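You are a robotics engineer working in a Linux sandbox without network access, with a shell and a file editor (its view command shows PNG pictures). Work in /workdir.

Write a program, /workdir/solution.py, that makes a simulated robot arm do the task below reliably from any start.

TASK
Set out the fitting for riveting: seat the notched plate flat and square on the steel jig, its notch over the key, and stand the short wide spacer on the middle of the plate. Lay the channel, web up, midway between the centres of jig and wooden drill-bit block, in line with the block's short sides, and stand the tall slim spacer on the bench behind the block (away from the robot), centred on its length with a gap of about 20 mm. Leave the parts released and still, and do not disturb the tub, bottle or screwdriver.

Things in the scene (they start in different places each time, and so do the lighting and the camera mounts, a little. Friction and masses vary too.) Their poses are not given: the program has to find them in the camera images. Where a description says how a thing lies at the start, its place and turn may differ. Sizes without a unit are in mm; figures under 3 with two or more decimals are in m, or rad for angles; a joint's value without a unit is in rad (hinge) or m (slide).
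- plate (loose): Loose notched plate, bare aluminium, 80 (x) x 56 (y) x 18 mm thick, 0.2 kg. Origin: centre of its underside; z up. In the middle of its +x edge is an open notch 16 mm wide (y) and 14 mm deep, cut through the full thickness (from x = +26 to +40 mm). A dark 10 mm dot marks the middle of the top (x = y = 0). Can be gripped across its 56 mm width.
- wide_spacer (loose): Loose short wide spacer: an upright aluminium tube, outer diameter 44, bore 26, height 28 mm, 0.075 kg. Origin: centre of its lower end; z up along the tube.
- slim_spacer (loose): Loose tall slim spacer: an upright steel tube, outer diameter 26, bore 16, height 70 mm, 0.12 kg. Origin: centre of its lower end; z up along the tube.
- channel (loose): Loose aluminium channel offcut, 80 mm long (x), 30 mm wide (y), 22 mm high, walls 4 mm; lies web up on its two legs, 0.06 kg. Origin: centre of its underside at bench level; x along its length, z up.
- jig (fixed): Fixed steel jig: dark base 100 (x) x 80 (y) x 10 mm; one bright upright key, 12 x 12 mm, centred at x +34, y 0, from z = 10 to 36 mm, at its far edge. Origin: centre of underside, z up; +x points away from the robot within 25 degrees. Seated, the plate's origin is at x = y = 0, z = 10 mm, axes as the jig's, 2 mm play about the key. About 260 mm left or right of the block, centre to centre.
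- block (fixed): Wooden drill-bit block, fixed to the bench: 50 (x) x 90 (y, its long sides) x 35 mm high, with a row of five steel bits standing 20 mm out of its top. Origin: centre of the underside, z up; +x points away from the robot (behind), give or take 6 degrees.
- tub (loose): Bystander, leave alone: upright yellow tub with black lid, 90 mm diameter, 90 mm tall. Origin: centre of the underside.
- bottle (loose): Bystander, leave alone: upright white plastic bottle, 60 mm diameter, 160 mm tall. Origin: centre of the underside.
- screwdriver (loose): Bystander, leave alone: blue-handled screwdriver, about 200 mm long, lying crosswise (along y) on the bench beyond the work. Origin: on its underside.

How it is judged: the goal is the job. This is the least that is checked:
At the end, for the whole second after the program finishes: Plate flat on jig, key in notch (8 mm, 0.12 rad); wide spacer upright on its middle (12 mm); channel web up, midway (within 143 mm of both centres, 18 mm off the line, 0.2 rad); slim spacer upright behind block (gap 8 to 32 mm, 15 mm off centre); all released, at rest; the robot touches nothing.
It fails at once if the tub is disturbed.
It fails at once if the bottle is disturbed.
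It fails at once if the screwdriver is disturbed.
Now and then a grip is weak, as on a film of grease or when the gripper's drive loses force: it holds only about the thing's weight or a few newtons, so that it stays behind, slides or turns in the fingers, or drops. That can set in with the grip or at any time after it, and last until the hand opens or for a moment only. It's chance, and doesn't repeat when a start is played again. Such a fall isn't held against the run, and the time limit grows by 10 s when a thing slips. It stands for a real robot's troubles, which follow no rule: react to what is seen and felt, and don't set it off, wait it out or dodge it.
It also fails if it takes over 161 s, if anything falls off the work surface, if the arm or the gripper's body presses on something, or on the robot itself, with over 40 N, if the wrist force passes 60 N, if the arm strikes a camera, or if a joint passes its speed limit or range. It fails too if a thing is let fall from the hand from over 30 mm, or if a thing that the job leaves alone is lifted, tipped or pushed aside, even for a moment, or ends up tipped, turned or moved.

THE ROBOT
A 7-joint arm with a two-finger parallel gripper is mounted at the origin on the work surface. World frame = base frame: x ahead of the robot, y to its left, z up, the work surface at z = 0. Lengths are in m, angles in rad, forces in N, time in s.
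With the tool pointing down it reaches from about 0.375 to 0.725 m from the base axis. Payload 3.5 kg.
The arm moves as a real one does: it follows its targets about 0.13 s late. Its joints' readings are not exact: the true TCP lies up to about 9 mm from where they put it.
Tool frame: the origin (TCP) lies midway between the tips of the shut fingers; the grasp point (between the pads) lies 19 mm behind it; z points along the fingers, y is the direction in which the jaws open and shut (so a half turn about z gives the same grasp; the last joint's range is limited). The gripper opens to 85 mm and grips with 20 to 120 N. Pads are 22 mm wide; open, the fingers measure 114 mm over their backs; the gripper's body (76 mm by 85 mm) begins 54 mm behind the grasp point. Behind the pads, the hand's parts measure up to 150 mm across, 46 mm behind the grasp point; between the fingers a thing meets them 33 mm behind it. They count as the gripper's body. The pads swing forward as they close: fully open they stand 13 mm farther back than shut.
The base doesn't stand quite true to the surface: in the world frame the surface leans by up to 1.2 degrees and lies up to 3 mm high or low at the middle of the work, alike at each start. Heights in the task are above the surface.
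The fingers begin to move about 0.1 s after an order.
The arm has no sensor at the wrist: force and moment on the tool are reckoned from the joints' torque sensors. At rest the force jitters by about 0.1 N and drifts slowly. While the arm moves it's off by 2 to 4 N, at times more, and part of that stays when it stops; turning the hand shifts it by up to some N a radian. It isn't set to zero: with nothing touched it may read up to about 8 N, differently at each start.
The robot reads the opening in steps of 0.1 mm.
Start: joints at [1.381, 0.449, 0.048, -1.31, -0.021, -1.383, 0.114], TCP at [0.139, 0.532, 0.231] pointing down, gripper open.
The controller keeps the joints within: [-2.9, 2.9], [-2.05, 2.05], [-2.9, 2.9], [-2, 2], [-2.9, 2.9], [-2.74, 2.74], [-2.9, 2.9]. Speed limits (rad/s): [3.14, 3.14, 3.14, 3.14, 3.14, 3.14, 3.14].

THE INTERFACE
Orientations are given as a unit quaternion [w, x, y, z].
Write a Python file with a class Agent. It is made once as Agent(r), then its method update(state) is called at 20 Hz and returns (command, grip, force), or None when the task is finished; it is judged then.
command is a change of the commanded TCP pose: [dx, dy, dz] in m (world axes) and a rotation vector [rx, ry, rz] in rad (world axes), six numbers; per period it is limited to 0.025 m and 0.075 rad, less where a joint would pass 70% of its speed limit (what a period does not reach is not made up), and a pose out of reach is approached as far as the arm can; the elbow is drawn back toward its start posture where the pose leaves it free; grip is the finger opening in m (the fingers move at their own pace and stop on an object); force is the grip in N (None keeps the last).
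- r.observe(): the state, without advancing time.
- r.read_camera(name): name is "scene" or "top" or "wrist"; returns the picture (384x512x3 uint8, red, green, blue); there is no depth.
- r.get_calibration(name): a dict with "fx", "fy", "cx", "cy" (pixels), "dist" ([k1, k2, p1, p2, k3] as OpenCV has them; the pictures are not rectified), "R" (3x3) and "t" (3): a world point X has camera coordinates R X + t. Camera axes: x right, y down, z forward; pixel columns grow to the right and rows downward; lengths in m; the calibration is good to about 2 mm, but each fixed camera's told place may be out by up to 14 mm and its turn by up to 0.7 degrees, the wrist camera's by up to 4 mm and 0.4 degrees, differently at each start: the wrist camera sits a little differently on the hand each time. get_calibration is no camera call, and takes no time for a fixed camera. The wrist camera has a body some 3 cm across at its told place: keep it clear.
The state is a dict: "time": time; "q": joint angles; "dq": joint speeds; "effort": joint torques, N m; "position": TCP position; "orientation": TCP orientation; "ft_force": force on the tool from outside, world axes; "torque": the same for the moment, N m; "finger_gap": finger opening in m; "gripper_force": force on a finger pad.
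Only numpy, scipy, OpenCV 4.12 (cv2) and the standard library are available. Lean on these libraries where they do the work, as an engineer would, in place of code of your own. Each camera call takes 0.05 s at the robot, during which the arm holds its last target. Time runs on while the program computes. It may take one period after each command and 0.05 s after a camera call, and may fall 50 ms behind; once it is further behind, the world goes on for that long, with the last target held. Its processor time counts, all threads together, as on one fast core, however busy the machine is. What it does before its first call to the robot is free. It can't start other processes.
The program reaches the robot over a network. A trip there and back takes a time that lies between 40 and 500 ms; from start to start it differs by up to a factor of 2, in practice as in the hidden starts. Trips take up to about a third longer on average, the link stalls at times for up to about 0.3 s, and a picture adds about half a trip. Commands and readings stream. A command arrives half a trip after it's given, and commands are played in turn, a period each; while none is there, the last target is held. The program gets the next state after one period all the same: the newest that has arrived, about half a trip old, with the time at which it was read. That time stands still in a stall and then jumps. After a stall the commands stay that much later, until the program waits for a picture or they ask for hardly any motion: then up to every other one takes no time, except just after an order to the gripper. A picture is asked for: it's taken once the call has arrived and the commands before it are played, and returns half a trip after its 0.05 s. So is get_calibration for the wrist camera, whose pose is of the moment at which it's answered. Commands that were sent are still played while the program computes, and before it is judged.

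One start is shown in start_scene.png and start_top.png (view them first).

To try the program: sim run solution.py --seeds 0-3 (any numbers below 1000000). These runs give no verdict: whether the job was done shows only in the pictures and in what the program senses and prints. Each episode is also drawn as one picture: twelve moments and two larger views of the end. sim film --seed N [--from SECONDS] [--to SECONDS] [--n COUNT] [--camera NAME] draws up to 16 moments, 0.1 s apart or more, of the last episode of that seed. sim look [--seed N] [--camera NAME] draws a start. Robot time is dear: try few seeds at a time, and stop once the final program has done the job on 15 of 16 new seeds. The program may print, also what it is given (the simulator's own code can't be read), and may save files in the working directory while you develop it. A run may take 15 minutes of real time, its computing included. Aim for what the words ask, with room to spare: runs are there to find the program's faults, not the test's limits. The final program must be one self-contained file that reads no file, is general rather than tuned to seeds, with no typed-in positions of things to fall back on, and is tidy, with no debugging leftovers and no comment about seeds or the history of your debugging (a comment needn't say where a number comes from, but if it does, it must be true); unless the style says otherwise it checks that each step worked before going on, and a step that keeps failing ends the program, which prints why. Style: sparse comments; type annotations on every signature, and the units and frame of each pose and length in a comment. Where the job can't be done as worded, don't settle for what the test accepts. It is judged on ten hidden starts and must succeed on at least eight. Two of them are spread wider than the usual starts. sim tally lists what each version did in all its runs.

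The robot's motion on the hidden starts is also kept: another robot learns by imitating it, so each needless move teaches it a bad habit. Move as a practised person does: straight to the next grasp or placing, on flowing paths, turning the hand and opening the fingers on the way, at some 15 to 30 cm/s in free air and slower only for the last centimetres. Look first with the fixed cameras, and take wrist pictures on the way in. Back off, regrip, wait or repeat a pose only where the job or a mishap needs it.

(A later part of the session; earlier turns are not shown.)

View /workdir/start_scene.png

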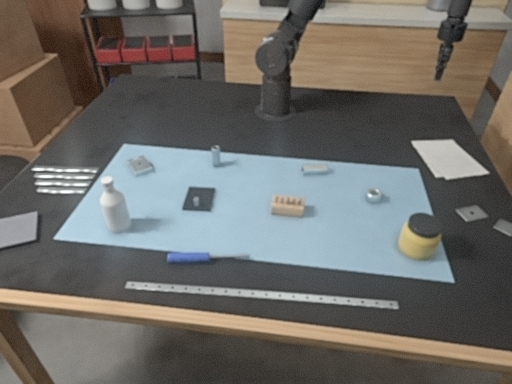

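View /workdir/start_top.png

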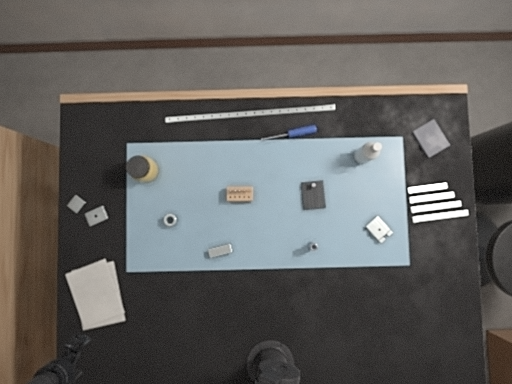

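```bash
cd /workdir && wc -l solution.py && sed -n 1,600p solution.py
```

```bash
cd /workdir && sed -n 600,1200p solution.py
```

```text
1241 solution.py
"""Sets out plate, spacers and channel for riveting.

Lengths are in m, angles in rad, forces in N, times in s. A pose is [x, y, z, yaw, pitch, roll]
(intrinsic z-y-x angles), in the world frame unless a comment says otherwise. The hand frame has
its origin at the TCP, x toward the wrist camera, y along the jaws and z from the tips to the wrist.
"""
import itertools
from typing import Any, Generator, Iterable, NamedTuple, Optional, Sequence

import cv2
import numpy as np
from scipy.ndimage import map_coordinates
from scipy.optimize import least_squares
from scipy.spatial.transform import Rotation

Array = np.ndarray
State = dict[str, Any]
Order = tuple[Array, float, float]
Steps = Generator[Order, None, Any]

X, Y, Z, YAW, PITCH, ROLL = range(6)


class Mishap(Exception):
    """A step did not work; the message says why."""


class Dropped(Mishap):
    def __init__(self, where: Array) -> None:
        """where: the hand's pose when the loss was felt."""
        super().__init__("it slipped out of the fingers")
        self.where = where


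# ---------------------------------------------------------------- poses

def pose_of(x: float = 0.0, y: float = 0.0, z: float = 0.0, yaw: float = 0.0,
            pitch: float = 0.0, roll: float = 0.0) -> Array:
    return np.array([x, y, z, yaw, pitch, roll], float)


def wrap(angle: Any, period: float = 2 * np.pi) -> Any:
    return (angle + period / 2) % period - period / 2


def rotation(pose: Array) -> Rotation:
    return Rotation.from_euler("ZYX", pose[..., 3:])


def transform(pose: Array, points: Array) -> Array:
    """Points (n, 3) of the pose's own frame in its parent frame; m poses give (m, n, 3)."""
    return points @ np.swapaxes(rotation(pose).as_matrix(), -1, -2) + pose[..., None, :3]


def compose(outer: Array, inner: Array) -> Array:
    """The pose `inner`, given in the frame of `outer`, in the frame that `outer` is given in."""
    turn = rotation(outer)
    angles = (turn * rotation(inner)).as_euler("ZYX")
    angles[0] = outer[YAW] + wrap(angles[0] - outer[YAW])
    return np.r_[outer[:3] + turn.apply(inner[:3]), angles]


def invert(pose: Array) -> Array:
    back = rotation(pose).inv()
    return np.r_[-back.apply(pose[:3]), back.as_euler("ZYX")]


def turned(pose: Array, yaws: Iterable[float]) -> list[Array]:
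    return [pose + pose_of(yaw=yaw) for yaw in yaws]


def apart(a: Array, b: Array) -> float:
    """Horizontal distance, m."""
    return float(np.hypot(a[X] - b[X], a[Y] - b[Y]))


# ---------------------------------------------------------------- things

UNSIGNED = "unsigned"  # the picture feature whose edges count whichever side is brighter


class Contour(NamedTuple):
    """An outline in a thing's own frame, m. The picture feature's value falls along the normals."""
    feature: str
    points: Array
    normals: Array
    walled: bool = False  # the walls below look like the face, so their foot is the outline


class Shape(NamedTuple):
    size: tuple[float, float, float]  # m, along own x, y, z; the origin is the middle of the underside
    symmetry: float  # rad of yaw after which it looks the same; 0 if round
    contours: tuple[Contour, ...] = ()
    tips: float = 0.0  # m, height of the fingertips above the underside in a grasp
    boxes: tuple[tuple[float, float, float, float], ...] = ()  # m, own frame: centre x and size, if not one box

    def hull(self) -> Array:
        """Points round the underside and the top, own frame, m."""
        x, y, z = self.size
        rim = circle("", x / 2, 0, 12).points
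        if self.symmetry:
            corners = list(itertools.product((-x / 2, x / 2), (-y / 2, y / 2), [0]))
            rim = np.r_[rectangle("", x / 2, y / 2, 0, step=0.016).points, corners]
        return np.r_[rim, rim + [0, 0, z]]

    def yaws(self, step: float = 0.2) -> Array:
        return np.linspace(0, self.symmetry, max(1, round(self.symmetry / step)), endpoint=False)


def polygon(feature: str, corners: Sequence[tuple[float, float]], z: float, walled: bool = False,
            step: float = 0.003) -> Contour:
    """Corners run anticlockwise round a face with a high feature value; m, own frame."""
    points, normals = [], []
    for a, b in zip(np.array(corners), np.roll(corners, -1, axis=0)):
        length = np.linalg.norm(b - a)
        count = max(2, round(length / step))
        for u in (np.arange(count) + 0.75) / (count + 0.5):
            points.append([*(a + u * (b - a)), z])
            normals.append([(b - a)[1] / length, (a - b)[0] / length, 0.0])
    return Contour(feature, np.array(points), np.array(normals), walled)


def rectangle(feature: str, x: float, y: float, z: float, centre: float = 0.0,
              walled: bool = False, step: float = 0.003) -> Contour:
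    """Half sizes x and y, at height z and at `centre` along x; m, own frame."""
    corners = [(centre - x, -y), (centre + x, -y), (centre + x, y), (centre - x, y)]
    return polygon(feature, corners, z, walled, step)


def circle(feature: str, radius: float, z: float, count: int = 32) -> Contour:
    """Radius and height in m, own frame."""
    angle = np.linspace(0, 2 * np.pi, count, endpoint=False)
    normals = np.c_[np.cos(angle), np.sin(angle), np.zeros(count)]
    return Contour(feature, normals * radius + [0, 0, z], normals)


def bevelled(contour: Contour, inset: float) -> Contour:
    """The outline as it shows when a bevel moves it `inset` (m) against its normals."""
    return contour._replace(points=contour.points - inset * contour.normals)


def tube(diameter: float, bore: float, height: float, tips: float) -> Shape:
    rings = circle("metal", diameter / 2 - 0.001, height), circle("hollow", bore / 2 + 0.0005, height)
    return Shape((diameter, diameter, height), 0.0, rings, tips)


def legs_up() -> Contour:
    """The overturned channel: the sides of its two legs, and the ends of the web far below them."""
    strips = [polygon("metal", [(-0.04, y), (0.04, y), (0.04, y + 0.004), (-0.04, y + 0.004)], 0.022, step=0.005)
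              for y in (-0.015, 0.011)]
    web = rectangle("metal", 0.040, 0.009, 0.004, step=0.0015)
    ends = web.normals[:, X] != 0
    return Contour("metal", np.concatenate([strip.points for strip in strips] + [web.points[ends]]),
                   np.concatenate([strip.normals for strip in strips] + [web.normals[ends]]))


def close_up(shape: Shape) -> Shape:
    """A part as it shows between the fingers, +x toward the camera. There a tube's end lies in shadow,
    so its edges also count whichever side is brighter, as does the front of its foot."""
    if shape.symmetry:
        return shape
    rings = tuple(bevelled(ring, inset)._replace(feature=UNSIGNED) for ring, inset in zip(shape.contours, (-5e-4, 2e-4)))
    foot = circle(UNSIGNED, shape.size[X] / 2, 0.0, 64)
    front = foot.normals[:, X] > 0.3
    return shape._replace(contours=(*shape.contours, *rings, Contour(UNSIGNED, foot.points[front], foot.normals[front])))


PLATE, WIDE, CHANNEL, SLIM = PARTS = ("plate", "wide spacer", "channel", "slim spacer")
PLATE_CORNERS = [(-0.040, -0.028), (0.040, -0.028), (0.040, -0.008), (0.026, -0.008),
                 (0.026, 0.008), (0.040, 0.008), (0.040, 0.028), (-0.040, 0.028)]
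SHAPES = {
    PLATE: Shape((0.080, 0.056, 0.018), 2 * np.pi,
                 (bevelled(polygon("metal", PLATE_CORNERS, 0.018), 0.0008), circle("dark", 0.005, 0.018, 16)), 0.0065),
    WIDE: tube(0.044, 0.026, 0.028, 0.011),
    CHANNEL: Shape((0.080, 0.030, 0.022), np.pi, (rectangle("metal", 0.040, 0.015, 0.022),), 0.0075),
    SLIM: tube(0.026, 0.016, 0.070, 0.038),
    "jig": Shape((0.100, 0.080, 0.036), 2 * np.pi,
                 (rectangle("dull", 0.0498, 0.0398, 0.010, walled=True, step=0.004),
                  rectangle("bright", 0.006, 0.006, 0.036, centre=0.034, step=0.0015)),
                 boxes=((0.0, 0.100, 0.080, 0.010), (0.034, 0.012, 0.012, 0.036))),
    "block": Shape((0.050, 0.090, 0.055), np.pi,
                   (bevelled(rectangle("wood", 0.025, 0.045, 0.035, walled=True), 0.0005),)),
    "tub": Shape((0.100, 0.100, 0.095), 0.0),  # tub and bottle include a margin
    "bottle": Shape((0.070, 0.070, 0.165), 0.0),
    "screwdriver": Shape((0.200, 0.025, 0.025), 2 * np.pi,
                         (rectangle("blue", 0.050, 0.0125, 0.0125, centre=-0.050, step=0.004),
                          rectangle("metal", 0.047, 0.0025, 0.0125, centre=0.053, step=0.004)),
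                         boxes=((-0.050, 0.100, 0.025, 0.025), (0.050, 0.100, 0.007, 0.016))),
}
CHANNEL_SECTION = [(-0.011, -0.015), (0.011, -0.015), (0.011, 0.015), (-0.011, 0.015),
                   (-0.011, 0.011), (0.007, 0.011), (0.007, -0.011), (-0.011, -0.011)]
# Other ways in which a dropped part comes to rest. Turning its +x upward, once or twice, rights it.
FALLEN = {
    PLATE: (),
    WIDE: (Shape((0.028, 0.044, 0.044), np.pi, (rectangle("metal", 0.014, 0.016, 0.038),)),),
    SLIM: (Shape((0.070, 0.026, 0.026), np.pi, (rectangle("metal", 0.035, 0.0095, 0.022),)),),
    CHANNEL: (Shape((0.080, 0.030, 0.022), np.pi, (legs_up(),)),
              Shape((0.080, 0.022, 0.030), np.pi, (rectangle("metal", 0.040, 0.011, 0.030),)),
              Shape((0.022, 0.030, 0.080), 2 * np.pi, (polygon("metal", CHANNEL_SECTION, 0.080, step=0.002),), 0.055)),
}
SUPPORTS = {"jig": 0.010, PLATE: 0.018, "block": 0.035}  # m, from underside to the face that things rest on
SLIM_SPOT = 0.025 + 0.020 + 0.013  # m, along the block's x: half the block, the gap, the spacer's radius


# ---------------------------------------------------------------- vision

EDGE_FLOOR = {"metal": 1.0, "hollow": 1.2, "wood": 2.5, "blue": 2.5, "dull": 2.0, "dark": 3.0, "bright": 3.0,
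              UNSIGNED: 1.5}  # weakest edge, levels per pixel


def directions(vectors: Array, feature: str) -> Array:
    """Picture vectors (..., 2) for matching: for an unsigned feature, with their angles doubled."""
    if feature != UNSIGNED:
        return vectors
    x, y = vectors[..., 0], vectors[..., 1]
    return np.stack([x * x - y * y, 2 * x * y], axis=-1)


class View:
    """One rectified picture with its camera; `hidden` marks the pixels that are to be ignored."""

    def __init__(self, picture: Array, lens: State, turn: Array, centre: Array) -> None:
        """turn: the camera's axes in the world frame; centre: its place, world frame, m."""
        matrix = np.array([[lens["fx"], 0, lens["cx"]], [0, lens["fy"], lens["cy"]], [0, 0, 1]])
        self.rgb = cv2.undistort(picture, matrix, np.asarray(lens["dist"], float))
        self.centre, self.projection = centre, matrix @ turn.T
        red, green, blue = cv2.split(self.rgb.astype(np.float32))
        self.mat = (blue > 1.06 * red) & (green > 1.04 * red) & (blue > 70)
        tint = float(np.median(red[self.mat][::7] / blue[self.mat][::7])) if self.mat.any() else 1.0
        grey = (red + green + blue) / 3
        # "metal" is zero on the mat, in its shadows and on walls that mirror it.
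        metal = red - tint * blue
        self.features = {"metal": metal, "hollow": -metal - 0.1 * grey, "dull": red - 1.15 * blue, "blue": blue - green,
                         "wood": 250 * np.maximum(red - blue, 0) / (red + blue + 20), "bright": grey, "dark": -grey,
                         UNSIGNED: 60 * cv2.log(red + 25)}
        self.hidden = np.zeros(grey.shape, np.uint8)

    def project(self, points: Array) -> Array:
        """World points, m, to pixels."""
        h = (points - self.centre) @ self.projection.T
        return h[..., :2] / np.maximum(h[..., 2:], 1e-3)

    def lift(self, pixels: Array, z: float) -> Array:
        """Pixels to world points at height z, m."""
        rays = np.c_[pixels, np.ones(len(pixels))] @ np.linalg.inv(self.projection).T
        return self.centre + rays * (z - self.centre[Z]) / rays[:, 2:]

    def scale(self, point: Array) -> float:
        """Pixels per m at a world point."""
        return float(np.linalg.norm(self.projection[0, :] - self.project(point)[0] * self.projection[2, :])
                     / max(self.projection[2] @ (point - self.centre), 0.05))

    def hide(self, points: Array, margin: int = 3) -> None:
        """Ignores the hull of these world points, m, and `margin` pixels round it."""
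        hull = cv2.convexHull(self.project(points).round().astype(np.int32))
        cv2.fillConvexPoly(self.hidden, hull, 1)
        cv2.polylines(self.hidden, [hull], True, 1, 2 * margin + 1)

    def outline(self, contour: Contour, pose: Array) -> tuple[Array, Array, Array]:
        """The contour's points (own frame, m), their pixels and their normals in the picture."""
        points = contour.points.copy()
        if contour.walled:
            eye = rotation(pose).inv().apply(self.centre - pose[:3])
            points[np.sum((eye - points) * contour.normals, axis=1) > 0, Z] = 0.0
        along = contour.normals[:, [1, 0, 2]] * [1e-4, -1e-4, 0]
        pixels, ahead = np.split(self.project(transform(pose, np.r_[points, points + along])), 2)
        normals = (ahead - pixels)[:, ::-1] * [1, -1]
        return points, pixels, normals / (np.linalg.norm(normals, axis=1, keepdims=True) + 1e-12)

    def edge_field(self, feature: str, shrink: float) -> Array:
        """The feature's gradient, its length saturating at 1, in the picture scaled by `shrink`."""
        image, hidden = (cv2.resize(a, None, fx=shrink, fy=shrink, interpolation=cv2.INTER_AREA)
                         for a in (self.features[feature], self.hidden))
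        image = cv2.GaussianBlur(image, (0, 0), 0.7)
        dx, dy = (cv2.Sobel(image, cv2.CV_32F, i, 1 - i, scale=1 / 8) for i in (1, 0))
        weight = (hidden == 0) / (cv2.magnitude(dx, dy) + np.float32(1.5 * EDGE_FLOOR[feature]))
        return directions(cv2.merge([dx * weight, dy * weight]), feature)

    def search(self, shape: Shape, guesses: Sequence[Array], reach: float) -> tuple[Array, float]:
        """Slides each guessed pose up to `reach` (m) sideways; returns the best and its score, 0 to 1."""
        face = np.array([0, 0, shape.contours[0].points[0, Z]])
        scale = self.scale(guesses[0][:3] + face)
        shrink = min(1.0, 1 / (scale * np.interp(reach, (0.008, 0.02, 0.04, 0.05), (0.001, 0.0015, 0.0015, 0.003))))  # m a pixel while matching
        slide = int(reach * scale * shrink) + 1
        half = int(np.linalg.norm(shape.size) * 0.7 * scale * shrink) + 2
        fields = {c.feature: cv2.copyMakeBorder(self.edge_field(c.feature, shrink), *[half] * 4, cv2.BORDER_CONSTANT)
                  for c in shape.contours}
        x, y, width, height = (np.array(cv2.boundingRect(1 - self.hidden)) * shrink).astype(int)
        best, best_score = guesses[0], 0.0
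        for guess in guesses:
            top = transform(guess, face[None])[0]
            anchor = (self.project(top) + 0.5) * shrink - 0.5
            middle = anchor.round().astype(int)
            low, high = np.maximum(middle - slide, [x, y]), np.minimum(middle + slide + 1, [x + width, y + height])
< truncated lines 296-338 >
...[free]
            return pose

        def misses(step: Array) -> Array:
            return np.sum((self.project(transform(posed(step), points)) - targets) * normals, axis=1)

        step, in_view = np.zeros(free.sum()), 0
        tolerance = max(1.3, 0.0009 * self.scale(start[:3] + [0, 0, shape.size[Z]]))  # pixels
        for span in (round(3 * tolerance), round(2 * tolerance)):
            found = [self.edges(contour, posed(step), span) for contour in shape.contours]
            points, targets, normals = (np.concatenate([f[i] for f in found]) for i in range(3))
            in_view = sum(f[3] for f in found)
            if len(points) < 12:
                return start, 0.0
            step = least_squares(lambda s: np.r_[misses(s), 0.7 * s], step, loss="cauchy",
                                 f_scale=span / 3, xtol=1e-2, max_nfev=8).x
        least = 0.35 * sum(len(c.points) for c in shape.contours)
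        return posed(step), float(np.sum(np.abs(misses(step)) < tolerance) / max(in_view, least))


def largest_blob(mask: Array, what: str) -> Array:
    """The pixels (n, 2) of the mask's largest patch."""
    solid = cv2.morphologyEx(mask.astype(np.uint8), cv2.MORPH_OPEN, np.ones((3, 3), np.uint8))
    count, labels, stats, _ = cv2.connectedComponentsWithStats(solid)
    if count < 2:
        raise Mishap(f"the top camera does not show the {what}")
    return np.argwhere(labels == 1 + np.argmax(stats[1:, cv2.CC_STAT_AREA]))[:, ::-1]


def standing_foot(view: View, pixels: Array, radius: float) -> Array:
    """Pose of an upright cylinder (radius in m) from its patch, whose end nearest the camera is its foot."""
    outward = view.lift(pixels, 0.0)[:, :2] - view.centre[:2]
    distance = np.linalg.norm(outward, axis=1)
    nearest = distance.min() - 0.002
    direction = outward[distance < nearest + radius].mean(axis=0)
    return pose_of(*view.centre[:2] + direction / np.linalg.norm(direction) * (nearest + radius))


def survey(view: View) -> tuple[dict[str, Array], Array]:
    """Poses of all things as the top camera has them, with the surface taken as z = 0,
    and the mat as a prism (see Bench.prisms)."""
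    poses: dict[str, Array] = {}

    def note(name: str, pose: Array) -> None:
        poses[name] = pose
        view.hide(transform(pose, SHAPES[name].hull()))

    def find(name: str, guesses: Sequence[Array], reach: float) -> None:
        pose, _ = view.search(SHAPES[name], guesses, reach)
        ways = (0, np.pi) if name == PLATE else (0,)
        pose, score = view.search(SHAPES[name], turned(pose, np.add.outer(ways, (-0.1, 0, 0.1)).ravel()), 0.008)
        if score < 0.25:
            raise Mishap(f"the top camera does not show the {name}")
        note(name, view.fit(SHAPES[name], pose, pose_of(0.01, 0.01, 0, 0.2))[0])

    mat = cv2.convexHull(largest_blob(view.mat, "mat").astype(np.int32))
    middle, (length, width), degrees = cv2.minAreaRect(np.float32(view.lift(mat[:, 0], 0.0)[:, :2]))
    centre = pose_of(*middle)
    on_mat = cv2.fillConvexPoly(np.zeros_like(view.hidden), mat, 1)
    near = cv2.dilate(on_mat, np.ones((61, 61), np.uint8)) > 0
    hue, saturation, value = cv2.split(cv2.cvtColor(view.rgb, cv2.COLOR_RGB2HSV))

    handle = view.lift(largest_blob(near & (view.features["blue"] > 35), "screwdriver"), 0.0125)
    dx, dy, x, y = cv2.fitLine(np.float32(handle[:, :2]), cv2.DIST_L2, 0, 0.01, 0.01).ravel()
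    ways = turned(pose_of(x, y, 0, np.arctan2(dy, dx)), np.add.outer((0, np.pi), np.linspace(-0.1, 0.1, 5)).ravel())
    find("screwdriver", [compose(way, pose_of(0.050)) for way in ways], 0.012)
    yellow = near & (hue > 20) & (hue < 50) & (saturation > 50) & (value > 70)
    note("tub", standing_foot(view, largest_blob(yellow, "tub"), 0.045))

    view.hidden[cv2.dilate(on_mat, np.ones((9, 9), np.uint8)) == 0] = 1
    find("block", turned(centre, (-0.12, 0.12)), 0.6)
    find("jig", turned(centre, np.linspace(-0.55, 0.55, 6)), 0.6)
    for name in (PLATE, CHANNEL):
        find(name, turned(centre, SHAPES[CHANNEL].yaws()), 0.6)
    find(WIDE, [centre], 0.6)
    raised = cv2.morphologyEx(cv2.blur(view.features["metal"], (3, 3)), cv2.MORPH_TOPHAT, np.ones((31, 31), np.uint8))
    white = (view.hidden == 0) & (raised > 9) & (value > 110)
    note("bottle", standing_foot(view, largest_blob(white, "bottle"), 0.030))
    find(SLIM, [centre], 0.6)
    return poses, np.array([[*middle, np.radians(degrees), length / 2, width / 2, 0, 1]])


def measure_hold(view: View, shape: Shape, hand: Array, hold: Array) -> tuple[Array, bool]:
    """The held part's pose in the hand frame, starting from `hold`, and whether it has slid or turned."""
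    shape, back, flat = close_up(shape), invert(hand), pose_of(0.004, 0.004, 0, 0.02)
    pose, share = view.fit(shape, view.search(shape, [compose(hand, hold)], 0.007)[0], flat)
    seen = compose(back, pose)
    if share > (0.75 if shape.symmetry else 0.6) and abs(seen[X] - hold[X]) < 0.0025:
        return seen, False
    pivot = pose_of(z=0.012)  # hand frame: the middle of the pads' contact
    hung = compose(invert(pivot), hold + pose_of(y=seen[Y] - hold[Y]))
    slides = np.arange(0, shape.size[Z] - shape.tips, 0.004)
    guesses = [compose(hand, compose(pivot + pose_of(z=-slide, pitch=pitch), hung))
               for slide in slides for pitch in np.linspace(-0.6, 0.6, 13)]
    other, other_share = view.fit(shape, view.search(shape, guesses, 0.002)[0], pose_of(0.002, 0.003, 0.002, 0.02, 0.04))
    if max(share, other_share) < 0.5:
        raise Mishap("the wrist camera cannot tell how it sits in the fingers")
    if other_share > share + 0.1 or (abs(seen[X] - hold[X]) > 0.0025 and other_share > share - 0.1):
        return compose(back, other), True
    return seen, False


# ---------------------------------------------------------------- the bench as known so far

def trend(samples: list[tuple[float, ...]], at: Array) -> float:
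    """Value at the world place `at` of a gently sloping plane through (x, y, value, deviation), all m."""
    if not samples:
        return 0.0
    x, y, value, deviation = np.array(samples).T
    rows = np.c_[np.ones(len(x)), x - x.mean(), y - y.mean()] / deviation[:, None]
    prior = np.diag([1 / 0.03, 1 / 0.008, 1 / 0.008])
    plane = np.linalg.lstsq(np.r_[rows, prior], np.r_[value / deviation, 0, 0, 0], rcond=None)[0]
    return float(plane @ [1, at[X] - x.mean(), at[Y] - y.mean()])


class Bench:
    """Where things are by the arm's own readings. Each close look also corrects the top camera's map."""

    def __init__(self, rough: dict[str, Array], mat: Array) -> None:
        self.rough, self.mat = rough, mat
        self.known: dict[str, Array] = {}
        self.shapes = dict(SHAPES)
        self.samples: tuple[list[tuple[float, ...]], ...] = ([], [], [])  # map error in x, in y; surface height

    def surface(self, at: Array) -> float:
        return trend(self.samples[Z], at)

    def corrected(self, rough: Array) -> Array:
        return rough + pose_of(*(trend(samples, rough) for samples in self.samples))

    def pose(self, name: str) -> Array:
        if name in self.known:
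            return self.known[name].copy()
        pose = self.corrected(self.rough[name])
        if name == "screwdriver" and "block" in self.known:  # what counts is its place beside the block
            pose[:2] += (self.known["block"] - self.corrected(self.rough["block"]))[:2]
        return pose

    def add_level(self, at: Array, deviation: float) -> None:
        self.samples[Z].append((*at[:3], deviation))

    def record(self, name: str, pose: Array) -> None:
        if name not in self.known:
            for axis in (X, Y):
                self.samples[axis].append((*pose[:2], pose[axis] - self.rough[name][axis], 0.0025))
        self.known[name] = pose

    def solids(self, *without: str) -> Array:
        return np.concatenate([self.prisms(name) for name in self.rough if name not in without])

    def prisms(self, name: str) -> Array:
        """One row per upright prism: world x, y, yaw, half length, half width, corner radius, top z."""
        pose, shape = self.pose(name), self.shapes[name]
        return np.array([[pose[X] + centre * np.cos(pose[YAW]), pose[Y] + centre * np.sin(pose[YAW]), pose[YAW],
                          length / 2, width / 2, 0.0 if shape.symmetry else width / 2, pose[Z] + height]
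                         for centre, length, width, height in shape.boxes or ((0.0, *shape.size),)])

    def free_spots(self, name: str, near: Array) -> list[Array]:
        """Poses on open mat and in easy reach, nearest first, where the part can be put down."""
        grid = np.array(list(itertools.product(*[np.arange(-0.28, 0.29, 0.04)] * 2, [-1.0]))) + [*near[:2], 0]
        radius = np.hypot(grid[:, X], grid[:, Y])
        grid = grid[(radius > 0.46) & (radius < 0.66) & (distances(grid, self.mat)[:, 0] < -0.06)]
        room = distances(grid, self.solids(name)).min(axis=1)
        cost = np.linalg.norm(grid[:, :2] - near[:2], axis=1) + 10 * np.maximum(0.085 - room, 0)
        return [pose_of(*spot[:2], self.surface(spot)) for spot in grid[np.argsort(cost)[:3]]]

    def target(self, name: str) -> Array:
        """The pose at which a part is wanted."""
        jig, block = self.pose("jig"), self.pose("block")
        if name == PLATE:
            return compose(jig, pose_of(-0.0005, 0, SUPPORTS["jig"]))
        if name == WIDE:
            plate = self.pose(PLATE) if self.in_place(PLATE) else self.target(PLATE)
            return plate + pose_of(z=SHAPES[PLATE].size[Z])
        if name == CHANNEL:
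            spot = pose_of(*(jig[:2] + block[:2]) / 2, 0, block[YAW])
        else:
            # The spacer gives way by a few millimetres where the screwdriver lies close.
            shifts = np.array(list(itertools.product(np.arange(-9, 1), np.arange(-10, 11), [0]))) * 1e-3
            places = transform(block, shifts + [SLIM_SPOT, 0, 0.005])
            room = distances(places, self.prisms("screwdriver")).min(axis=-1) - SHAPES[SLIM].size[X] / 2
            cost = np.sum(shifts ** 2, axis=1) + 8 * np.maximum(0.007 - room, 0) ** 2
            spot = pose_of(*places[np.argmin(cost), :2], 0, block[YAW])
        return spot + pose_of(z=self.surface(spot))

    def in_place(self, name: str) -> bool:
        if name not in self.known or self.shapes[name] is not SHAPES[name] or (name == WIDE and not self.in_place(PLATE)):
            return False
        error = compose(invert(self.target(name)), self.known[name])
        turn = wrap(error[YAW], SHAPES[name].symmetry) if SHAPES[name].symmetry else 0.0
        return (np.hypot(error[X], error[Y]) < (0.004 if name == PLATE else 0.007) and abs(error[Z]) < 0.008
                and max(abs(turn), abs(error[PITCH]), abs(error[ROLL])) < 0.08)


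def distances(points: Array, solids: Array) -> Array:
    """Signed distances (..., k), m, from world points (..., 3) to k prisms."""
    x, y, yaw, length, width, radius, top = solids.T.astype(np.float32)
    points = points.astype(np.float32)
    dx, dy = points[..., :1] - x, points[..., 1:2] - y
    along = np.abs(dx * np.cos(yaw) + dy * np.sin(yaw)) - length + radius
    across = np.abs(dy * np.cos(yaw) - dx * np.sin(yaw)) - width + radius
    outside = np.sqrt(np.maximum(along, 0) ** 2 + np.maximum(across, 0) ** 2)
    return np.maximum(outside + np.minimum(np.maximum(along, across), 0) - radius, points[..., 2:] - top)


def hide_off_mat(view: View, bench: Bench) -> None:
    rows, columns = view.hidden.shape
    pixels = np.stack(np.meshgrid(np.arange(2, columns, 4), np.arange(2, rows, 4)), axis=-1)
    off = distances(view.lift(pixels.reshape(-1, 2), 0.02), bench.mat)[:, 0] > 0.015
    view.hidden |= np.kron(off.reshape(pixels.shape[:2]), np.ones((4, 4), np.uint8))


def resting_poses(view: View, bench: Bench, name: str, shape: Shape, pose: Array) -> list[Array]:
    """Poses along the line of sight to `pose` in which the part rests on the mat or on a support."""
    face = shape.contours[0].points[0, Z]
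    pixel = view.project(pose[:3] + [0, 0, face])[None]
    poses = [pose_of(*view.lift(pixel, bench.surface(pose) + face)[0] - [0, 0, face], pose[YAW])]
    for support in SUPPORTS.keys() - {name}:
        place = view.lift(pixel, bench.pose(support)[Z] + SUPPORTS[support] + face)[0] - [0, 0, face]
        inside = -distances(place * [1, 1, 0] - [0, 0, 1], bench.prisms(support)).min()
        if inside > -0.003:
            poses.append(pose_of(*place, pose[YAW]))
    return poses


def find_stray(view: View, bench: Bench, name: str, centres: Sequence[Array]) -> Optional[tuple[Shape, Array]]:
    """How and where a part lies within some 55 mm of one of the poses `centres`, if a wrist picture shows it."""
    matches = []
    for shape in (SHAPES[name], *FALLEN[name]):
        pose, _ = view.search(shape, [guess for centre in centres for guess in turned(centre, shape.yaws())], 0.055)
        ways = np.add.outer((0, np.pi), np.linspace(-0.12, 0.12, 5)).ravel() if shape.symmetry else [0.0]
        guesses = [guess for rest in resting_poses(view, bench, name, shape, pose) for guess in turned(rest, ways)]
        pose, score = view.search(shape, guesses, 0.012)
        pose, share = view.fit(shape, pose, pose_of(0.005, 0.005, 0, 0.1))
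        face = view.project(transform(pose, 0.8 * shape.contours[0].points + [0, 0, 0.2 * shape.size[Z]]))
        wood = map_coordinates(view.features["wood"], face.T[::-1], order=0, cval=255)
        if score > 0.45 and np.mean(wood > 25) < 0.3:
            matches.append((share + score, share, shape, pose))
    if not matches:
        return None
    _, share, shape, pose = max(matches, key=lambda match: match[0])
    touching = distances(transform(pose, shape.hull()), bench.solids(name)).min() < 0.004
    if share < 0.9 and touching and name in (PLATE, CHANNEL):  # it may lean on something
        leans = [pose + pose_of(z=z, pitch=pitch, roll=roll) for z in (0.0, 0.008)
                 for pitch, roll in itertools.product(np.linspace(-0.4, 0.4, 5), repeat=2)]
        askew, askew_share = view.fit(SHAPES[name], view.search(SHAPES[name], leans, 0.012)[0],
                                      pose_of(0.005, 0.005, 0.008, 0.1, 0.15, 0.15))
        if askew_share > share + 0.05 and transform(askew, SHAPES[name].hull())[:, Z].min() > bench.surface(askew) - 0.005:
            share, shape, pose = askew_share, SHAPES[name], askew
    return (shape, pose) if share > 0.5 else None


# ---------------------------------------------------------------- the arm's geometry and paths

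PERIOD = 0.05
SPEED, LIFT_SPEED = 0.27, 0.18  # m/s
TURN_SPEED, LEAN_SPEED = 1.35, 0.7  # rad/s
CLEARANCE = 0.015  # m
SHOULDER_HEIGHT, WRIST_LENGTH, SIDE_OFFSET = 0.248, 0.321, 0.054  # m, fitted to joint and TCP readings
STRETCH = (0.437, 0.770)  # m, usable distance from shoulder to wrist
TOOL_FLIP = Rotation.from_euler("x", np.pi)  # between hand frame and tool frame


def overreach(poses: Array) -> Array:
```

```text
def overreach(poses: Array) -> Array:
    """How far, m, hand poses put the wrist outside the arm's comfortable range."""
    wrist = transform(poses, np.array([[0, 0, WRIST_LENGTH]]))[..., 0, :] - [0, 0, SHOULDER_HEIGHT]
    stretch = np.sqrt(np.sum(wrist ** 2, axis=-1) - SIDE_OFFSET ** 2)
    return np.maximum(0, np.maximum(STRETCH[0] - stretch, stretch - STRETCH[1]))


def unwound(pose: Array) -> Array:
    """The same hand pose with its yaw on the branch that the last joint can follow."""
    neutral = np.arctan2(pose[Y], pose[X]) + 0.05
    return pose + pose_of(yaw=neutral + wrap(pose[YAW] - neutral) - pose[YAW])


def swing(opening: float) -> float:
    """How far, m, the fingertips stand behind the TCP at this opening, m."""
    return 0.013 * (opening / 0.085) ** 2


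def finger_points(opening: float, side: int) -> tuple[Array, Array]:
    """Points round one finger's pad and round its links; hand frame, m."""
    inner, tip, knuckle = opening / 2, swing(opening), 0.063 + 0.14 * opening
    back = inner + 0.0145
    pad = itertools.product((-0.011, 0, 0.011), (side * inner, side * back), (tip, tip + 0.025))
    links = [(x, side * (back + u * (knuckle - back)), tip + 0.025 + u * (0.032 - tip))
             for x in (-0.016, 0.016) for u in (0.0, 0.33, 0.67, 1.0)]
    links += [(x, side * y, 0.085) for x in (-0.016, 0.016) for y in (back, knuckle)]
    return np.array(list(pad)), np.array(links)


HAND_BODY = np.concatenate([  # hand frame, m: palm, camera, wrist
    list(itertools.product((-0.038, -0.013, 0.013, 0.038), np.linspace(-0.042, 0.042, 5), [0.073])),
    list(itertools.product((0.050, 0.092), (-0.005, 0.037), (0.122, 0.160))),
    *(circle("", radius, z, 6).points for radius, z in ((0.05, 0.16), (0.06, 0.22), (0.08, 0.28), (0.09, 0.34)))])


def hand_points(opening: float) -> Array:
    """Points on the hand's underside; hand frame, m."""
    return np.concatenate([*finger_points(opening, -1), *finger_points(opening, 1), HAND_BODY])


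def ramp(duration: float, ease: float = 0.4) -> Array:
    """Progress from 0 to 1 per period: `duration` s at full speed, with smooth ends of `ease` s."""
    speed = np.convolve(np.ones(max(1, int(np.ceil(duration / PERIOD)))), np.hanning(round(ease / PERIOD) + 2)[1:-1])
    return np.cumsum(speed) / speed.sum()


def line(start: Array, goal: Array, speed: float) -> Array:
    """Hand poses, one per period, along a straight line at up to `speed` (m/s)."""
    return start + ramp(np.linalg.norm(goal[:3] - start[:3]) / speed, 0.3)[:, None] * (goal - start)


def arch(start: Array, goal: Array, cruise: float, bulge: float, upright: tuple[float, float],
         sink_speed: float, turn_speed: float) -> Array:
    """Hand poses, one per period, that rise to world height `cruise`, cross and sink, all blended.
    The path bows `bulge` to the side and is vertical for the two lengths `upright` at its ends; m."""
    change, rise, sink = goal - start, cruise - start[Z], cruise - goal[Z]
    length = np.hypot(apart(start, goal), 2.3 * bulge)
    speed = np.interp(length, (0.03, 0.15), (0.09, SPEED))
    across = ramp(max(length / speed, np.linalg.norm(change[3:]) / turn_speed), 0.5 if length > 0.04 else 0.35)
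    up, down = ramp(rise / LIFT_SPEED), ramp(sink / sink_speed)
    if upright[1] == 0:
        down = ramp(max(sink / sink_speed, 0.6 * len(across) * PERIOD - 0.4))
    leave = max(0, int(np.sum(up * rise < min(upright[0], rise) - 1e-4)) - 1)
    lead = int(np.sum((1 - down) * sink >= min(upright[1], sink) - 1e-4))
    descend = max(leave + len(across) - lead - 1, len(up) - 4 if rise > 1e-4 else 0, 0)
    ticks = np.arange(max(leave + len(across), descend + len(down) if sink > 1e-4 else len(up)))
    u, risen, sunk = (np.interp(ticks - delay, np.arange(len(r)), r, left=0)
                      for r, delay in ((across, leave), (up, 0), (down, descend)))
    path = start + u[:, None] * change
    path[:, :2] += np.outer(4 * u * (1 - u) * bulge, [-change[Y], change[X]]) / max(apart(start, goal), 1e-6)
    path[:, Z] = start[Z] + risen * rise - sunk * sink
    return path


def route(start: Array, goal: Array, body: Array, solids: Array, rise: float = 0.0, straight: float = 0.0,
          sink_speed: float = LIFT_SPEED, turn_speed: float = TURN_SPEED) -> Array:
    """The quickest arch on which `body` (points, hand frame) keeps clear of the solids. It rises
    at least `rise` and ends with `straight` of vertical descent; m, m/s."""
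    ends = np.array([start, goal])
    end_room = distances(transform(ends, body), solids).min(axis=1) - 0.002
    end_reach = overreach(ends).max() + 0.003
    lowest = max(start[Z] + rise, goal[Z] + straight)
    bulges = (0.0, 0.04, -0.04, 0.09, -0.09, 0.15, -0.15) if apart(start, goal) > 0.15 else (0.0,)
    options = itertools.product((0.0, 0.015, 0.03, 0.05, 0.08, 0.12, 0.17), bulges, (0.0, 0.025, 0.06), (0.0, 0.03, 0.07))
    best, least = ends, np.inf
    for extra, bulge, early, late in sorted(options, key=lambda o: 2 * o[0] + abs(o[1]) + 0.7 * (o[2] + o[3])):
        path = arch(start, goal, lowest + extra, bulge, (min(rise, 0.006) + early, straight + late), sink_speed, turn_speed)
        probe = path[::2]
        fault = 10 * max(0.0, overreach(probe).max() - end_reach)
        if fault >= least:
            continue
        away = np.linalg.norm(probe[:, None, :2] - ends[:, :2], axis=-1)
        wanted = np.minimum((end_room + 0.2 * away[..., None]).min(axis=1), CLEARANCE)
        fault += max(0.0, (wanted - distances(transform(probe, body), solids).min(axis=1)).max())
        if fault < least:
            best, least = path, fault
        if least == 0:
            break
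    return best


# ---------------------------------------------------------------- the arm

GRIP_FORCE = 22.0  # low enough for a jammed part to slide before the wrist is overloaded
TOUCH_FORCE = 5.5
LEVER = np.array([1, 1, 1, 0.15, 0.15, 0.15])  # turns a change of pose into m
GENTLE_SPEED = 0.018  # m/s
CREEP_SPEED, CREEP_LEAD = 0.012, 0.0024  # m/s; m that the target may run ahead, which bounds the force


class Arm:
    """Streams hand poses and keeps track of the pose that has been commanded."""

    def __init__(self, robot: Any) -> None:
        self.robot = robot
        self.lens = robot.get_calibration("wrist")
        self.state: State = robot.observe()
        self.goal = pose_of()
        self.goal = unwound(self.measured())
        self.stride = pose_of()
        self.speed = 0.0  # m/s, of the TCP and, by its turning, of the hand's rim
        self.opening = 0.085
        self.held_gap: Optional[float] = None
        back = rotation(self.goal).inv()
        self.camera_turn = back.as_matrix() @ self.lens["R"].T  # hand frame
        self.camera_place = back.apply(-self.lens["R"].T @ self.lens["t"] - self.goal[:3])  # hand frame, m

    def take(self, state: State) -> None:
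        elapsed = state["time"] - self.state["time"]
        if elapsed > 0:
            before, self.state = self.measured(), state
            self.speed = float(np.linalg.norm((self.measured() - before) * LEVER)) / elapsed

    def measured(self) -> Array:
        angles = (Rotation.from_quat(self.state["orientation"], scalar_first=True) * TOOL_FLIP).as_euler("ZYX")
        angles[0] = self.goal[YAW] + wrap(angles[0] - self.goal[YAW])
        return np.r_[self.state["position"], angles]

    def support(self) -> float:
        """Upward force on the tool, N, with the sensor's unknown offset."""
        return float(self.state["ft_force"][Z])

    def send(self, pose: Array) -> Steps:
        command = np.r_[pose[:3] - self.goal[:3], (rotation(pose) * rotation(self.goal).inv()).as_rotvec()]
        self.stride, self.goal = pose - self.goal, pose.copy()
        yield command, self.opening, GRIP_FORCE

    def step(self, pose: Array) -> Steps:
        yield from self.send(pose)
        yield from self.watch()

    def watch(self) -> Steps:
        """Stops the hand and raises Dropped if the part in it is gone."""
        if self.held_gap is not None and self.state["finger_gap"] < self.held_gap - 0.004:
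            self.opening, self.held_gap = min(self.held_gap + 0.020, 0.085), None
            where, stride = self.measured(), self.stride
            if stride[Z] < 0:  # the fingers must not come down on the fallen part
                stride[Z] = 0
                yield from self.send(self.goal + stride + pose_of(z=np.clip(where[Z] - self.goal[Z], 0, 0.02)))
            for share in (0.85, 0.6, 0.35, 0.15):
                yield from self.send(self.goal + share * stride)
            raise Dropped(where)

    def follow(self, path: Array, opening: Optional[float] = None) -> Steps:
        """Plays a path; the fingers go to `opening` (m) once the hand is well under way."""
        for tick, pose in enumerate(path):
            if opening is not None and tick >= len(path) // 3:
                self.opening = opening
            yield from self.step(pose)

    def lower(self, path: Array, opening: Optional[float] = None) -> Steps:
        """Plays a path downward, unless the hand meets something; the fingers go to `opening` (m)
        at once. Returns the support felt in free air, N."""
        forces = [self.support()]
        self.opening = self.opening if opening is None else opening
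        for pose in path:
            yield from self.step(pose)
            if self.support() - np.median(forces) > 2 * TOUCH_FORCE:
                yield from self.relax()
                break
            forces.append(self.support())
        return float(np.median(forces[-12:]))

    def relax(self) -> Steps:
        """Takes back the part of the target that presses the hand down."""
        yield from self.step(self.goal + pose_of(z=np.clip(self.measured()[Z] - self.goal[Z] + 0.0003, 0, 0.024)))

    def descend(self, path: Array, gentle: float, depth: float) -> Steps:
        """Plays a path that ends above a support, goes on gently by `gentle` and then feels its way
        for at most `depth` (both m). Returns whether contact was felt; the arm is then relaxed."""
        drop = np.r_[np.arange(0, gentle, GENTLE_SPEED * PERIOD), gentle]
        drop = np.r_[np.zeros(max(len(path) - 3, 0)), drop, [gentle] * max(3 - len(drop), 0)]
        path = path[np.minimum(np.arange(len(drop)), len(path) - 1)] - drop[:, None] * pose_of(z=1)
        free = yield from self.lower(path)
        end = self.goal[Z]
        deadline = self.state["time"] + 2 + depth / 0.003
        while self.support() - free < TOUCH_FORCE:
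            height = min(self.measured()[Z], end)
            if height < path[-1][Z] - depth or self.state["time"] > deadline:
                return False
            sink = np.clip(self.goal[Z] - height + CREEP_LEAD, 0, CREEP_SPEED * PERIOD)
            yield from self.step(self.goal - pose_of(z=sink))
        yield from self.relax()
        return True

    def close(self, width: float) -> Steps:
        """Grips a part `width` (m) wide; a grip that feels weak is taken again."""
        for _ in range(3):
            self.opening, history = 0.0, []
            deadline = self.state["time"] + 2.5
            while self.state["time"] < deadline and self.state["finger_gap"] > width - 0.006:
                yield from self.send(self.goal)
                now, gap = self.state["time"], self.state["finger_gap"]
                history.append((now, gap))
                stopped = any(then < now - 0.15 and before - gap < 0.0003 for then, before in history)
                if gap < width + 0.003 and (stopped or self.state["gripper_force"] > 0.6 * GRIP_FORCE):
                    break
            if abs(self.state["finger_gap"] - width) > 0.005:
                raise Mishap(f"the fingers closed to {self.state['finger_gap'] * 1000:.0f} mm")
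            if self.state["gripper_force"] > 0.4 * GRIP_FORCE:
                self.held_gap = self.state["finger_gap"]
                return
            yield from self.release(width + 0.008)
        raise Mishap("the grip stays weak")

    def release(self, opening: float) -> Steps:
        """Opens to `opening` (m) and returns once the fingers are seen to be on their way."""
        loose = min(self.state["finger_gap"] + 0.002, opening - 0.002)
        self.held_gap, self.opening = None, opening
        deadline = self.state["time"] + 2
        while self.state["finger_gap"] < loose and self.state["time"] < deadline:
            yield from self.send(self.goal)

    def wait(self, speed: float) -> Steps:
        """Holds until the hand is near its target and slower than `speed` (m/s), or for a second."""
        deadline = self.state["time"] + 1.0
        while self.state["time"] < deadline and (
                self.speed > speed or np.linalg.norm((self.measured() - self.goal) * LEVER) > 0.008):
            yield from self.step(self.goal)

    def align(self) -> None:
        """Draws the commanded pose to the measured one, as the controller drops what it cannot reach."""
        error = self.measured() - self.goal
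        self.goal = self.goal + error * (1.0 if np.linalg.norm(error * LEVER) > 0.0015 else 0.5)

    def settle(self) -> Steps:
        yield from self.wait(0.004)
        self.align()

    def home_in(self) -> Steps:
        """Holds until the hand is within a millimetre of its target sideways, as sticking joints make it wander."""
        target = self.goal
        for _ in range(3):
            deadline = self.state["time"] + 1.1
            while self.state["time"] < deadline:
                if apart(self.measured(), target) < 0.001 and self.speed < 0.015:
                    return
                yield from self.step(target)
            self.align()

    def look(self, speed: float = 0.025) -> Steps:
        """Takes a wrist picture once the hand is slower than `speed` (m/s).
        Returns its View, with the fingers hidden, and the hand's pose at that moment."""
        for _ in range(3):
            yield from self.wait(speed)
            before = self.measured()
            picture = self.robot.read_camera("wrist")
            self.take(self.robot.observe())
            yield from self.watch()
            if np.linalg.norm((self.measured() - before) * LEVER) < 0.004:
                break
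        self.align()
        hand = 0.25 * before + 0.75 * self.measured()  # the picture was taken between the two readings
        view = View(picture, self.lens, rotation(hand).as_matrix() @ self.camera_turn,
                    transform(hand, self.camera_place[None])[0])
        gap = self.state["finger_gap"] + 0.006
        for points in (*finger_points(gap, -1), *finger_points(gap, 1)):
            view.hide(transform(hand, points), 0)
        view.hidden[-70:] = 1  # the palm
        return view, hand


# ---------------------------------------------------------------- grasps

class Grasp(NamedTuple):
    hand: Array  # the hand's pose in the frame of the part as it lies
    hold: Array  # the part's pose in the hand frame once gripped
    shape: Shape  # the part as it will be put down
< truncated lines 289-339 >
...              min(pick_room[i], put_room[j]))
    return best


def plan_righting(bench: Bench, name: str) -> tuple[Grasp, Array]:
    """A leaning grasp on a fallen part, and the pose on open mat in which a quarter turn of it ends."""
    shape, part, solids = bench.shapes[name], bench.pose(name), bench.solids(name)
    length, width, height = shape.size
    yaws, spots = np.linspace(-np.pi, np.pi, 16, endpoint=False), bench.free_spots(name, part)
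    best, least = None, np.inf
    for lean, way, slack in itertools.product((0.8, 0.6, 0.35), np.arange(0, 6.2, shape.symmetry), (0.026, 0.014)):
        tips = pose_of(0.1 * length, 0, max(shape.tips, 0.0045 + 0.011 * np.sin(lean)), 0, lean)
        gripping = compose(tips, pose_of(z=-swing(width)))
        hold = compose(invert(gripping), pose_of(-length / 2, 0, height / 2, 0, np.pi / 2))
        if transform(invert(hold), hand_points(width))[:, Z].min() < 0.003:
            continue
        body, pick = hand_points(width + slack), spun(part, gripping, [way])
        pick_cost = hardship(pick, body, solids)[0] + 40 * (0.026 - slack) - lean
        pick_cost += 3 * max(0.0, abs(pick[0, YAW] - np.arctan2(part[Y], part[X])) - 2.3)
        for spot in spots:
            puts = spun(spot, invert(hold), yaws)
            # Leaning sideways, as seen from the base, keeps the wrist joints in mid range.
            sideways = np.abs(np.abs(puts[:, YAW] - np.arctan2(spot[Y], spot[X])) - np.pi / 2)
            between = sum(overreach(pick + u * (puts - pick) + pose_of(z=0.04)) for u in (0.25, 0.5, 0.75))
            cost = (pick_cost + hardship(puts, body, solids)[0] + 50 * between + sideways
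                    + 0.3 * np.abs(puts[:, YAW] - pick[:, YAW]) + apart(spot, part))
            if cost.min() < least:
                least = cost.min()
                grasp = Grasp(compose(pose_of(yaw=way), gripping), hold, Shape((height, width, length), np.pi), width + slack)
                best = grasp, spot + pose_of(yaw=yaws[np.argmin(cost)])
    return best


# ---------------------------------------------------------------- the job

LOOK_HEIGHT = 0.058  # m from a part's top up to the TCP
GENTLE_FROM, CREEP_FROM = 0.013, 0.0035  # m above the expected contact
OVER_KEY = 0.0305  # m above its seat at which the plate is lined up with the key
MAX_SETBACKS = 6  # for each part
# A part's pose in the frame of its target while the picture before placing is taken, m.
PREVIEW = {PLATE: pose_of(-0.022, 0, 0.042), WIDE: pose_of(-0.030, 0, 0.035),
           CHANNEL: pose_of(-0.020, 0, 0.048), SLIM: pose_of(-0.096, 0, 0.074)}
LANDMARKS = {PLATE: ("jig",), WIDE: (PLATE,), CHANNEL: ("jig", "block"), SLIM: ("block", "screwdriver")}


class Agent:
    def __init__(self, r: Any) -> None:
        cv2.setNumThreads(1)
        self.robot = r
        self.arm = Arm(r)
        self.bench: Bench
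        self.hold = pose_of()  # of the part in the hand, hand frame
        self.just_seen: Optional[str] = None
        self.script = self.run()

    def update(self, state: State) -> Optional[Order]:
        self.arm.take(state)
        return next(self.script, None)

    def report(self, text: str) -> None:
        print(f"{self.arm.state['time']:6.1f} s  {text}")

    def run(self) -> Steps:
        setbacks = dict.fromkeys(PARTS, 0)
        try:
            self.bench = Bench(*survey(self.top_view()))
            while todo := [name for name in PARTS if not self.bench.in_place(name)]:
                name, grasp, spot = self.choose(todo)
                job: Optional[Steps] = self.transfer(name, grasp, spot)
                while job is not None:
                    try:
                        job = yield from job
                    except Mishap as mishap:
                        self.report(f"{name}: {mishap}")
                        setbacks[name] += 1
                        if setbacks[name] > MAX_SETBACKS:
                            raise Mishap(f"the {name} has had {setbacks[name]} setbacks") from mishap
                        job = self.recover(name, mishap)
            self.report("all four parts are in place")
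        except Mishap as mishap:
            self.report(f"giving up: {mishap}")
        if self.arm.held_gap is None:
            yield from self.rise(0.06)

    def choose(self, todo: list[str]) -> tuple[str, Grasp, Optional[Array]]:
        """The next part and its grasp: the first of the shortest tour that leaves the hand room.
        A part that has fallen over or is in the way comes first, with the pose to put it down in."""
        bench = self.bench
        for name in todo:
            if bench.shapes[name] is not SHAPES[name]:
                return name, *plan_righting(bench, name)
        places = {name: (bench.pose(name), bench.target(name)) for name in todo}

        def length(order: Sequence[str]) -> float:
            stops = [self.arm.goal] + [place for name in order for place in places[name]]
            return sum(itertools.starmap(apart, zip(stops, stops[1:])))

        tours = sorted(itertools.permutations(todo), key=length)
        firsts = [tour[0] for tour in tours if PLATE not in tour or WIDE not in tour[:tour.index(PLATE)]]
        if not bench.samples[Z]:  # a part with straight edges shows the surface's height best
            firsts.sort(key=lambda name: not SHAPES[name].symmetry)
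        if WIDE in todo and PLATE in todo and apart(*places[WIDE]) < 0.065:
            return WIDE, plan_grasp(bench, WIDE, self.arm.goal[YAW]), bench.free_spots(WIDE, places[WIDE][0])[0]
        options = []
        for name in dict.fromkeys(firsts):
            options.append((name, plan_grasp(bench, name, self.arm.goal[YAW]), None))
            if options[-1][1].room > 0.008:
                return options[-1]
        return max(options, key=lambda option: option[1].room)

    # -- seeing

    def top_view(self) -> View:
        lens = self.robot.get_calibration("top")
        return View(self.robot.read_camera("top"), lens, lens["R"].T, -lens["R"].T @ lens["t"])

    def sight(self, view: View, name: str, reach: float, quality: float, shape: Optional[Shape] = None) -> bool:
        """Measures a thing within `reach` (m) of where it is expected; True if it was seen well."""
        bench = self.bench
        shape, guess, new = shape or bench.shapes[name], bench.pose(name), name not in bench.known
        yaws = [0.0, -0.05, 0.05] if shape.symmetry else [0.0]
        pose, _ = view.search(shape, turned(guess, yaws + [np.pi] * (new and name == PLATE)), reach)
        if (name == "jig" or new and name in (PLATE, CHANNEL)) and apart(pose, self.arm.goal) < 0.07:
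            free, share = view.fit(shape, pose, pose_of(0.005, 0.005, 0.008, 0.1))
            if share > 0.7:
                bench.add_level(free, 0.003 if name == "jig" else 0.0015)
                pose = free + pose_of(z=bench.surface(free) - free[Z])
        pose, share = view.fit(shape, pose, pose_of(0.005, 0.005, 0, 0.1))
        if share >= quality:
            bench.record(name, pose)
        return share >= quality

    def vantage(self, goal: Array) -> Steps:
        """Takes the open hand to the pose `goal`, or as near as is in reach and clear; returns the View."""
        arm, solids, body = self.arm, self.bench.solids(), hand_points(0.085)
        goal = unwound(goal)
        goal[:2] *= np.clip(np.hypot(*goal[:2]), 0.42, 0.72) / np.hypot(*goal[:2])
        while distances(transform(goal, body), solids).min() < CLEARANCE:
            goal[Z] += 0.01
        turn_speed = LEAN_SPEED if abs(arm.goal[PITCH]) > 0.3 else TURN_SPEED
        yield from arm.follow(route(arm.goal, goal, hand_points(arm.opening), solids, turn_speed=turn_speed), 0.085)
        return (yield from arm.look())[0]

    def inspect(self, name: str, near: Array) -> Steps:
        """Looks for a part round the pose `near` with the wrist camera; True if it was found."""
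        bench = self.bench
        centre = pose_of(*near[:2], bench.surface(near))
        height = max(0.1, max(shape.size[Z] for shape in (SHAPES[name], *FALLEN[name])) + LOOK_HEIGHT)
        view = yield from self.vantage(centre + pose_of(z=height, yaw=self.arm.goal[YAW]))
        for other in (part for part in PARTS if part != name):
            if other in bench.known and apart(bench.pose(other), near) < 0.12:
                self.sight(view, other, 0.02, 0.8)  # it may have been hit
            if (name, other) != (WIDE, PLATE):
                view.hide(transform(bench.pose(other), bench.shapes[other].hull()), 2)
        for other in ("screwdriver", "tub", "bottle"):
            view.hide(transform(bench.pose(other), SHAPES[other].hull()), 0)
        hide_off_mat(view, bench)
        tiles = [centre + pose_of(x, y) for x, y in itertools.product((-0.1, 0.0, 0.1), repeat=2)]
        found = find_stray(view, bench, name, [centre]) or find_stray(view, bench, name, tiles)
        if found:
            bench.shapes[name], bench.known[name] = found
            self.just_seen = name
        return found is not None

    def spot_from_top(self, name: str, near: Array) -> Steps:
        """Moves the arm aside and returns the pose round `near` that looks most like the part from above."""
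        bench, azimuth = self.bench, np.arctan2(near[Y], near[X])
        azimuth -= np.copysign(0.7, azimuth)
        yield from self.vantage(pose_of(0.42 * np.cos(azimuth), 0.42 * np.sin(azimuth), 0.2, azimuth))
        view = self.top_view()
        for other in bench.rough.keys() - {name}:
            pose = bench.pose(other)
            view.hide(transform(2 * pose - bench.corrected(pose), bench.shapes[other].hull()), 1)
        view.hide(transform(self.arm.goal, HAND_BODY), 12)
        hide_off_mat(view, bench)
        matches = [view.search(shape, turned(pose_of(*near[:2]), shape.yaws(0.3)), 0.4)
                   for shape in (SHAPES[name], *FALLEN[name])]
        return bench.corrected(max(matches, key=lambda match: match[1])[0])

    # -- acting

    def carried(self, name: str) -> Array:
        """Points on the hand and the part in it; hand frame, m."""
        shape = self.bench.shapes[name]
        return np.r_[hand_points(shape.size[Y]), transform(self.hold, shape.hull())]

    def rise(self, height: float) -> Steps:
        yield from self.arm.follow(line(self.arm.goal, self.arm.goal + pose_of(z=height), LIFT_SPEED))

    def transfer(self, name: str, grasp: Grasp, spot: Optional[Array]) -> Steps:
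        """Takes a part to its target, or else to the pose `spot`."""
        yield from self.pick(name, grasp)
        if spot is None:
            yield from self.place(name, grasp.place_yaw)
        else:
            yield from self.set_aside(name, hand_for(spot, self.hold), GENTLE_FROM)
            raise Mishap("it has been turned or moved out of the way, and is picked afresh")

    def pick(self, name: str, grasp: Grasp) -> Steps:
        arm, bench = self.arm, self.bench
        shape = bench.shapes[name]
        part = bench.pose(name)
        goal = unwound(compose(part, grasp.hand))
        hover = goal + pose_of(z=part[Z] + shape.size[Z] + LOOK_HEIGHT - goal[Z])
        fallen = shape is not SHAPES[name]
        if fallen or self.just_seen != name or apart(hover, arm.goal) > 0.05 or abs(hover[YAW] - arm.goal[YAW]) > 0.6:
            upright = hover * [1, 1, 1, 1, not fallen, not fallen]
            yield from arm.follow(route(arm.goal, upright, hand_points(arm.opening), bench.solids()), grasp.opening)
            view, _ = yield from arm.look()
            if not self.sight(view, name, 0.02 if bench.known else 0.04, 0.4 if fallen else 0.5):
                raise Mishap("the wrist camera does not show it where it was expected")
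            if shape.symmetry and abs(wrap(bench.pose(name)[YAW] - part[YAW])) > 1:
                raise Mishap("its notch is at the other end")
            goal = compose(bench.pose(name), grasp.hand)
            goal[YAW] = hover[YAW] + wrap(goal[YAW] - hover[YAW])
        self.just_seen = None
        body, solids = hand_points(grasp.opening), bench.solids()
        if fallen:
            yield from arm.follow(route(arm.goal, goal + pose_of(z=0.05), body, solids, turn_speed=LEAN_SPEED))
            yield from arm.settle()
        tips = transform(goal, hand_points(shape.size[Y]))[:, Z].min()
        goal[Z] += max(0.0, bench.surface(goal) + 0.004 - tips)
        tight = distances(transform(goal, body), bench.solids(name)).min() < 0.004
        yield from arm.lower(route(arm.goal, goal, body, solids, straight=shape.size[Z] - shape.tips + 0.008,
                                   sink_speed=0.04 if tight or fallen else 0.15), grasp.opening)
        yield from arm.close(shape.size[Y])
        self.hold = grasp.hold
        bench.shapes[name] = grasp.shape

    def place(self, name: str, yaw: float) -> Steps:
        """Puts the part in the hand on its target, turned by `yaw`, and checks how it lies."""
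        arm, bench, shape = self.arm, self.bench, SHAPES[name]
        turn, gripped = pose_of(yaw=yaw), self.hold
        for attempt in range(3):
            preview = hand_for(compose(bench.target(name), PREVIEW[name]) + turn, self.hold)
            yield from arm.follow(route(arm.goal, preview, self.carried(name), bench.solids(name), rise=0.03))
            view, hand = yield from arm.look(0.012 if name == PLATE else 0.025)
            self.hold, moved = measure_hold(view, shape, hand, self.hold)
            if moved:
                self.report(f"{name}: it has moved in the fingers {((self.hold-gripped)*1000).round()}")
            view.hide(transform(compose(hand, self.hold), shape.hull()), 4)
            seen = [self.sight(view, landmark, 0.015, 0.5) for landmark in LANDMARKS[name]]
            if name == PLATE and not seen[0]:
                raise Mishap("the wrist camera does not show the jig")
            target = bench.target(name) + turn
            goal = hand_for(target, self.hold)
            if abs(self.hold[PITCH] - gripped[PITCH]) > 0.25 or overreach(goal) > 0.008:
                raise Mishap("it has turned too far in the fingers")
            body, solids = self.carried(name), bench.solids(name)
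            if name == PLATE:
                yield from arm.follow(route(arm.goal, goal + pose_of(z=OVER_KEY), body, solids))
                yield from arm.home_in()
                path = line(arm.goal, goal + pose_of(z=GENTLE_FROM), 0.05)
            else:
                path = route(arm.goal, goal + pose_of(z=GENTLE_FROM), body, solids,
                             straight=0.020 if name == SLIM else 0.003, sink_speed=0.12)
            felt = yield from arm.descend(path, GENTLE_FROM - CREEP_FROM, CREEP_FROM + 0.007)
            early = arm.measured()[Z] - goal[Z]
            if early < 0.012 or (attempt and name != PLATE):
                break
            self.report(f"{name}: it touched down {early * 1000:.0f} mm early")
        else:
            raise Mishap("it does not go down")
```

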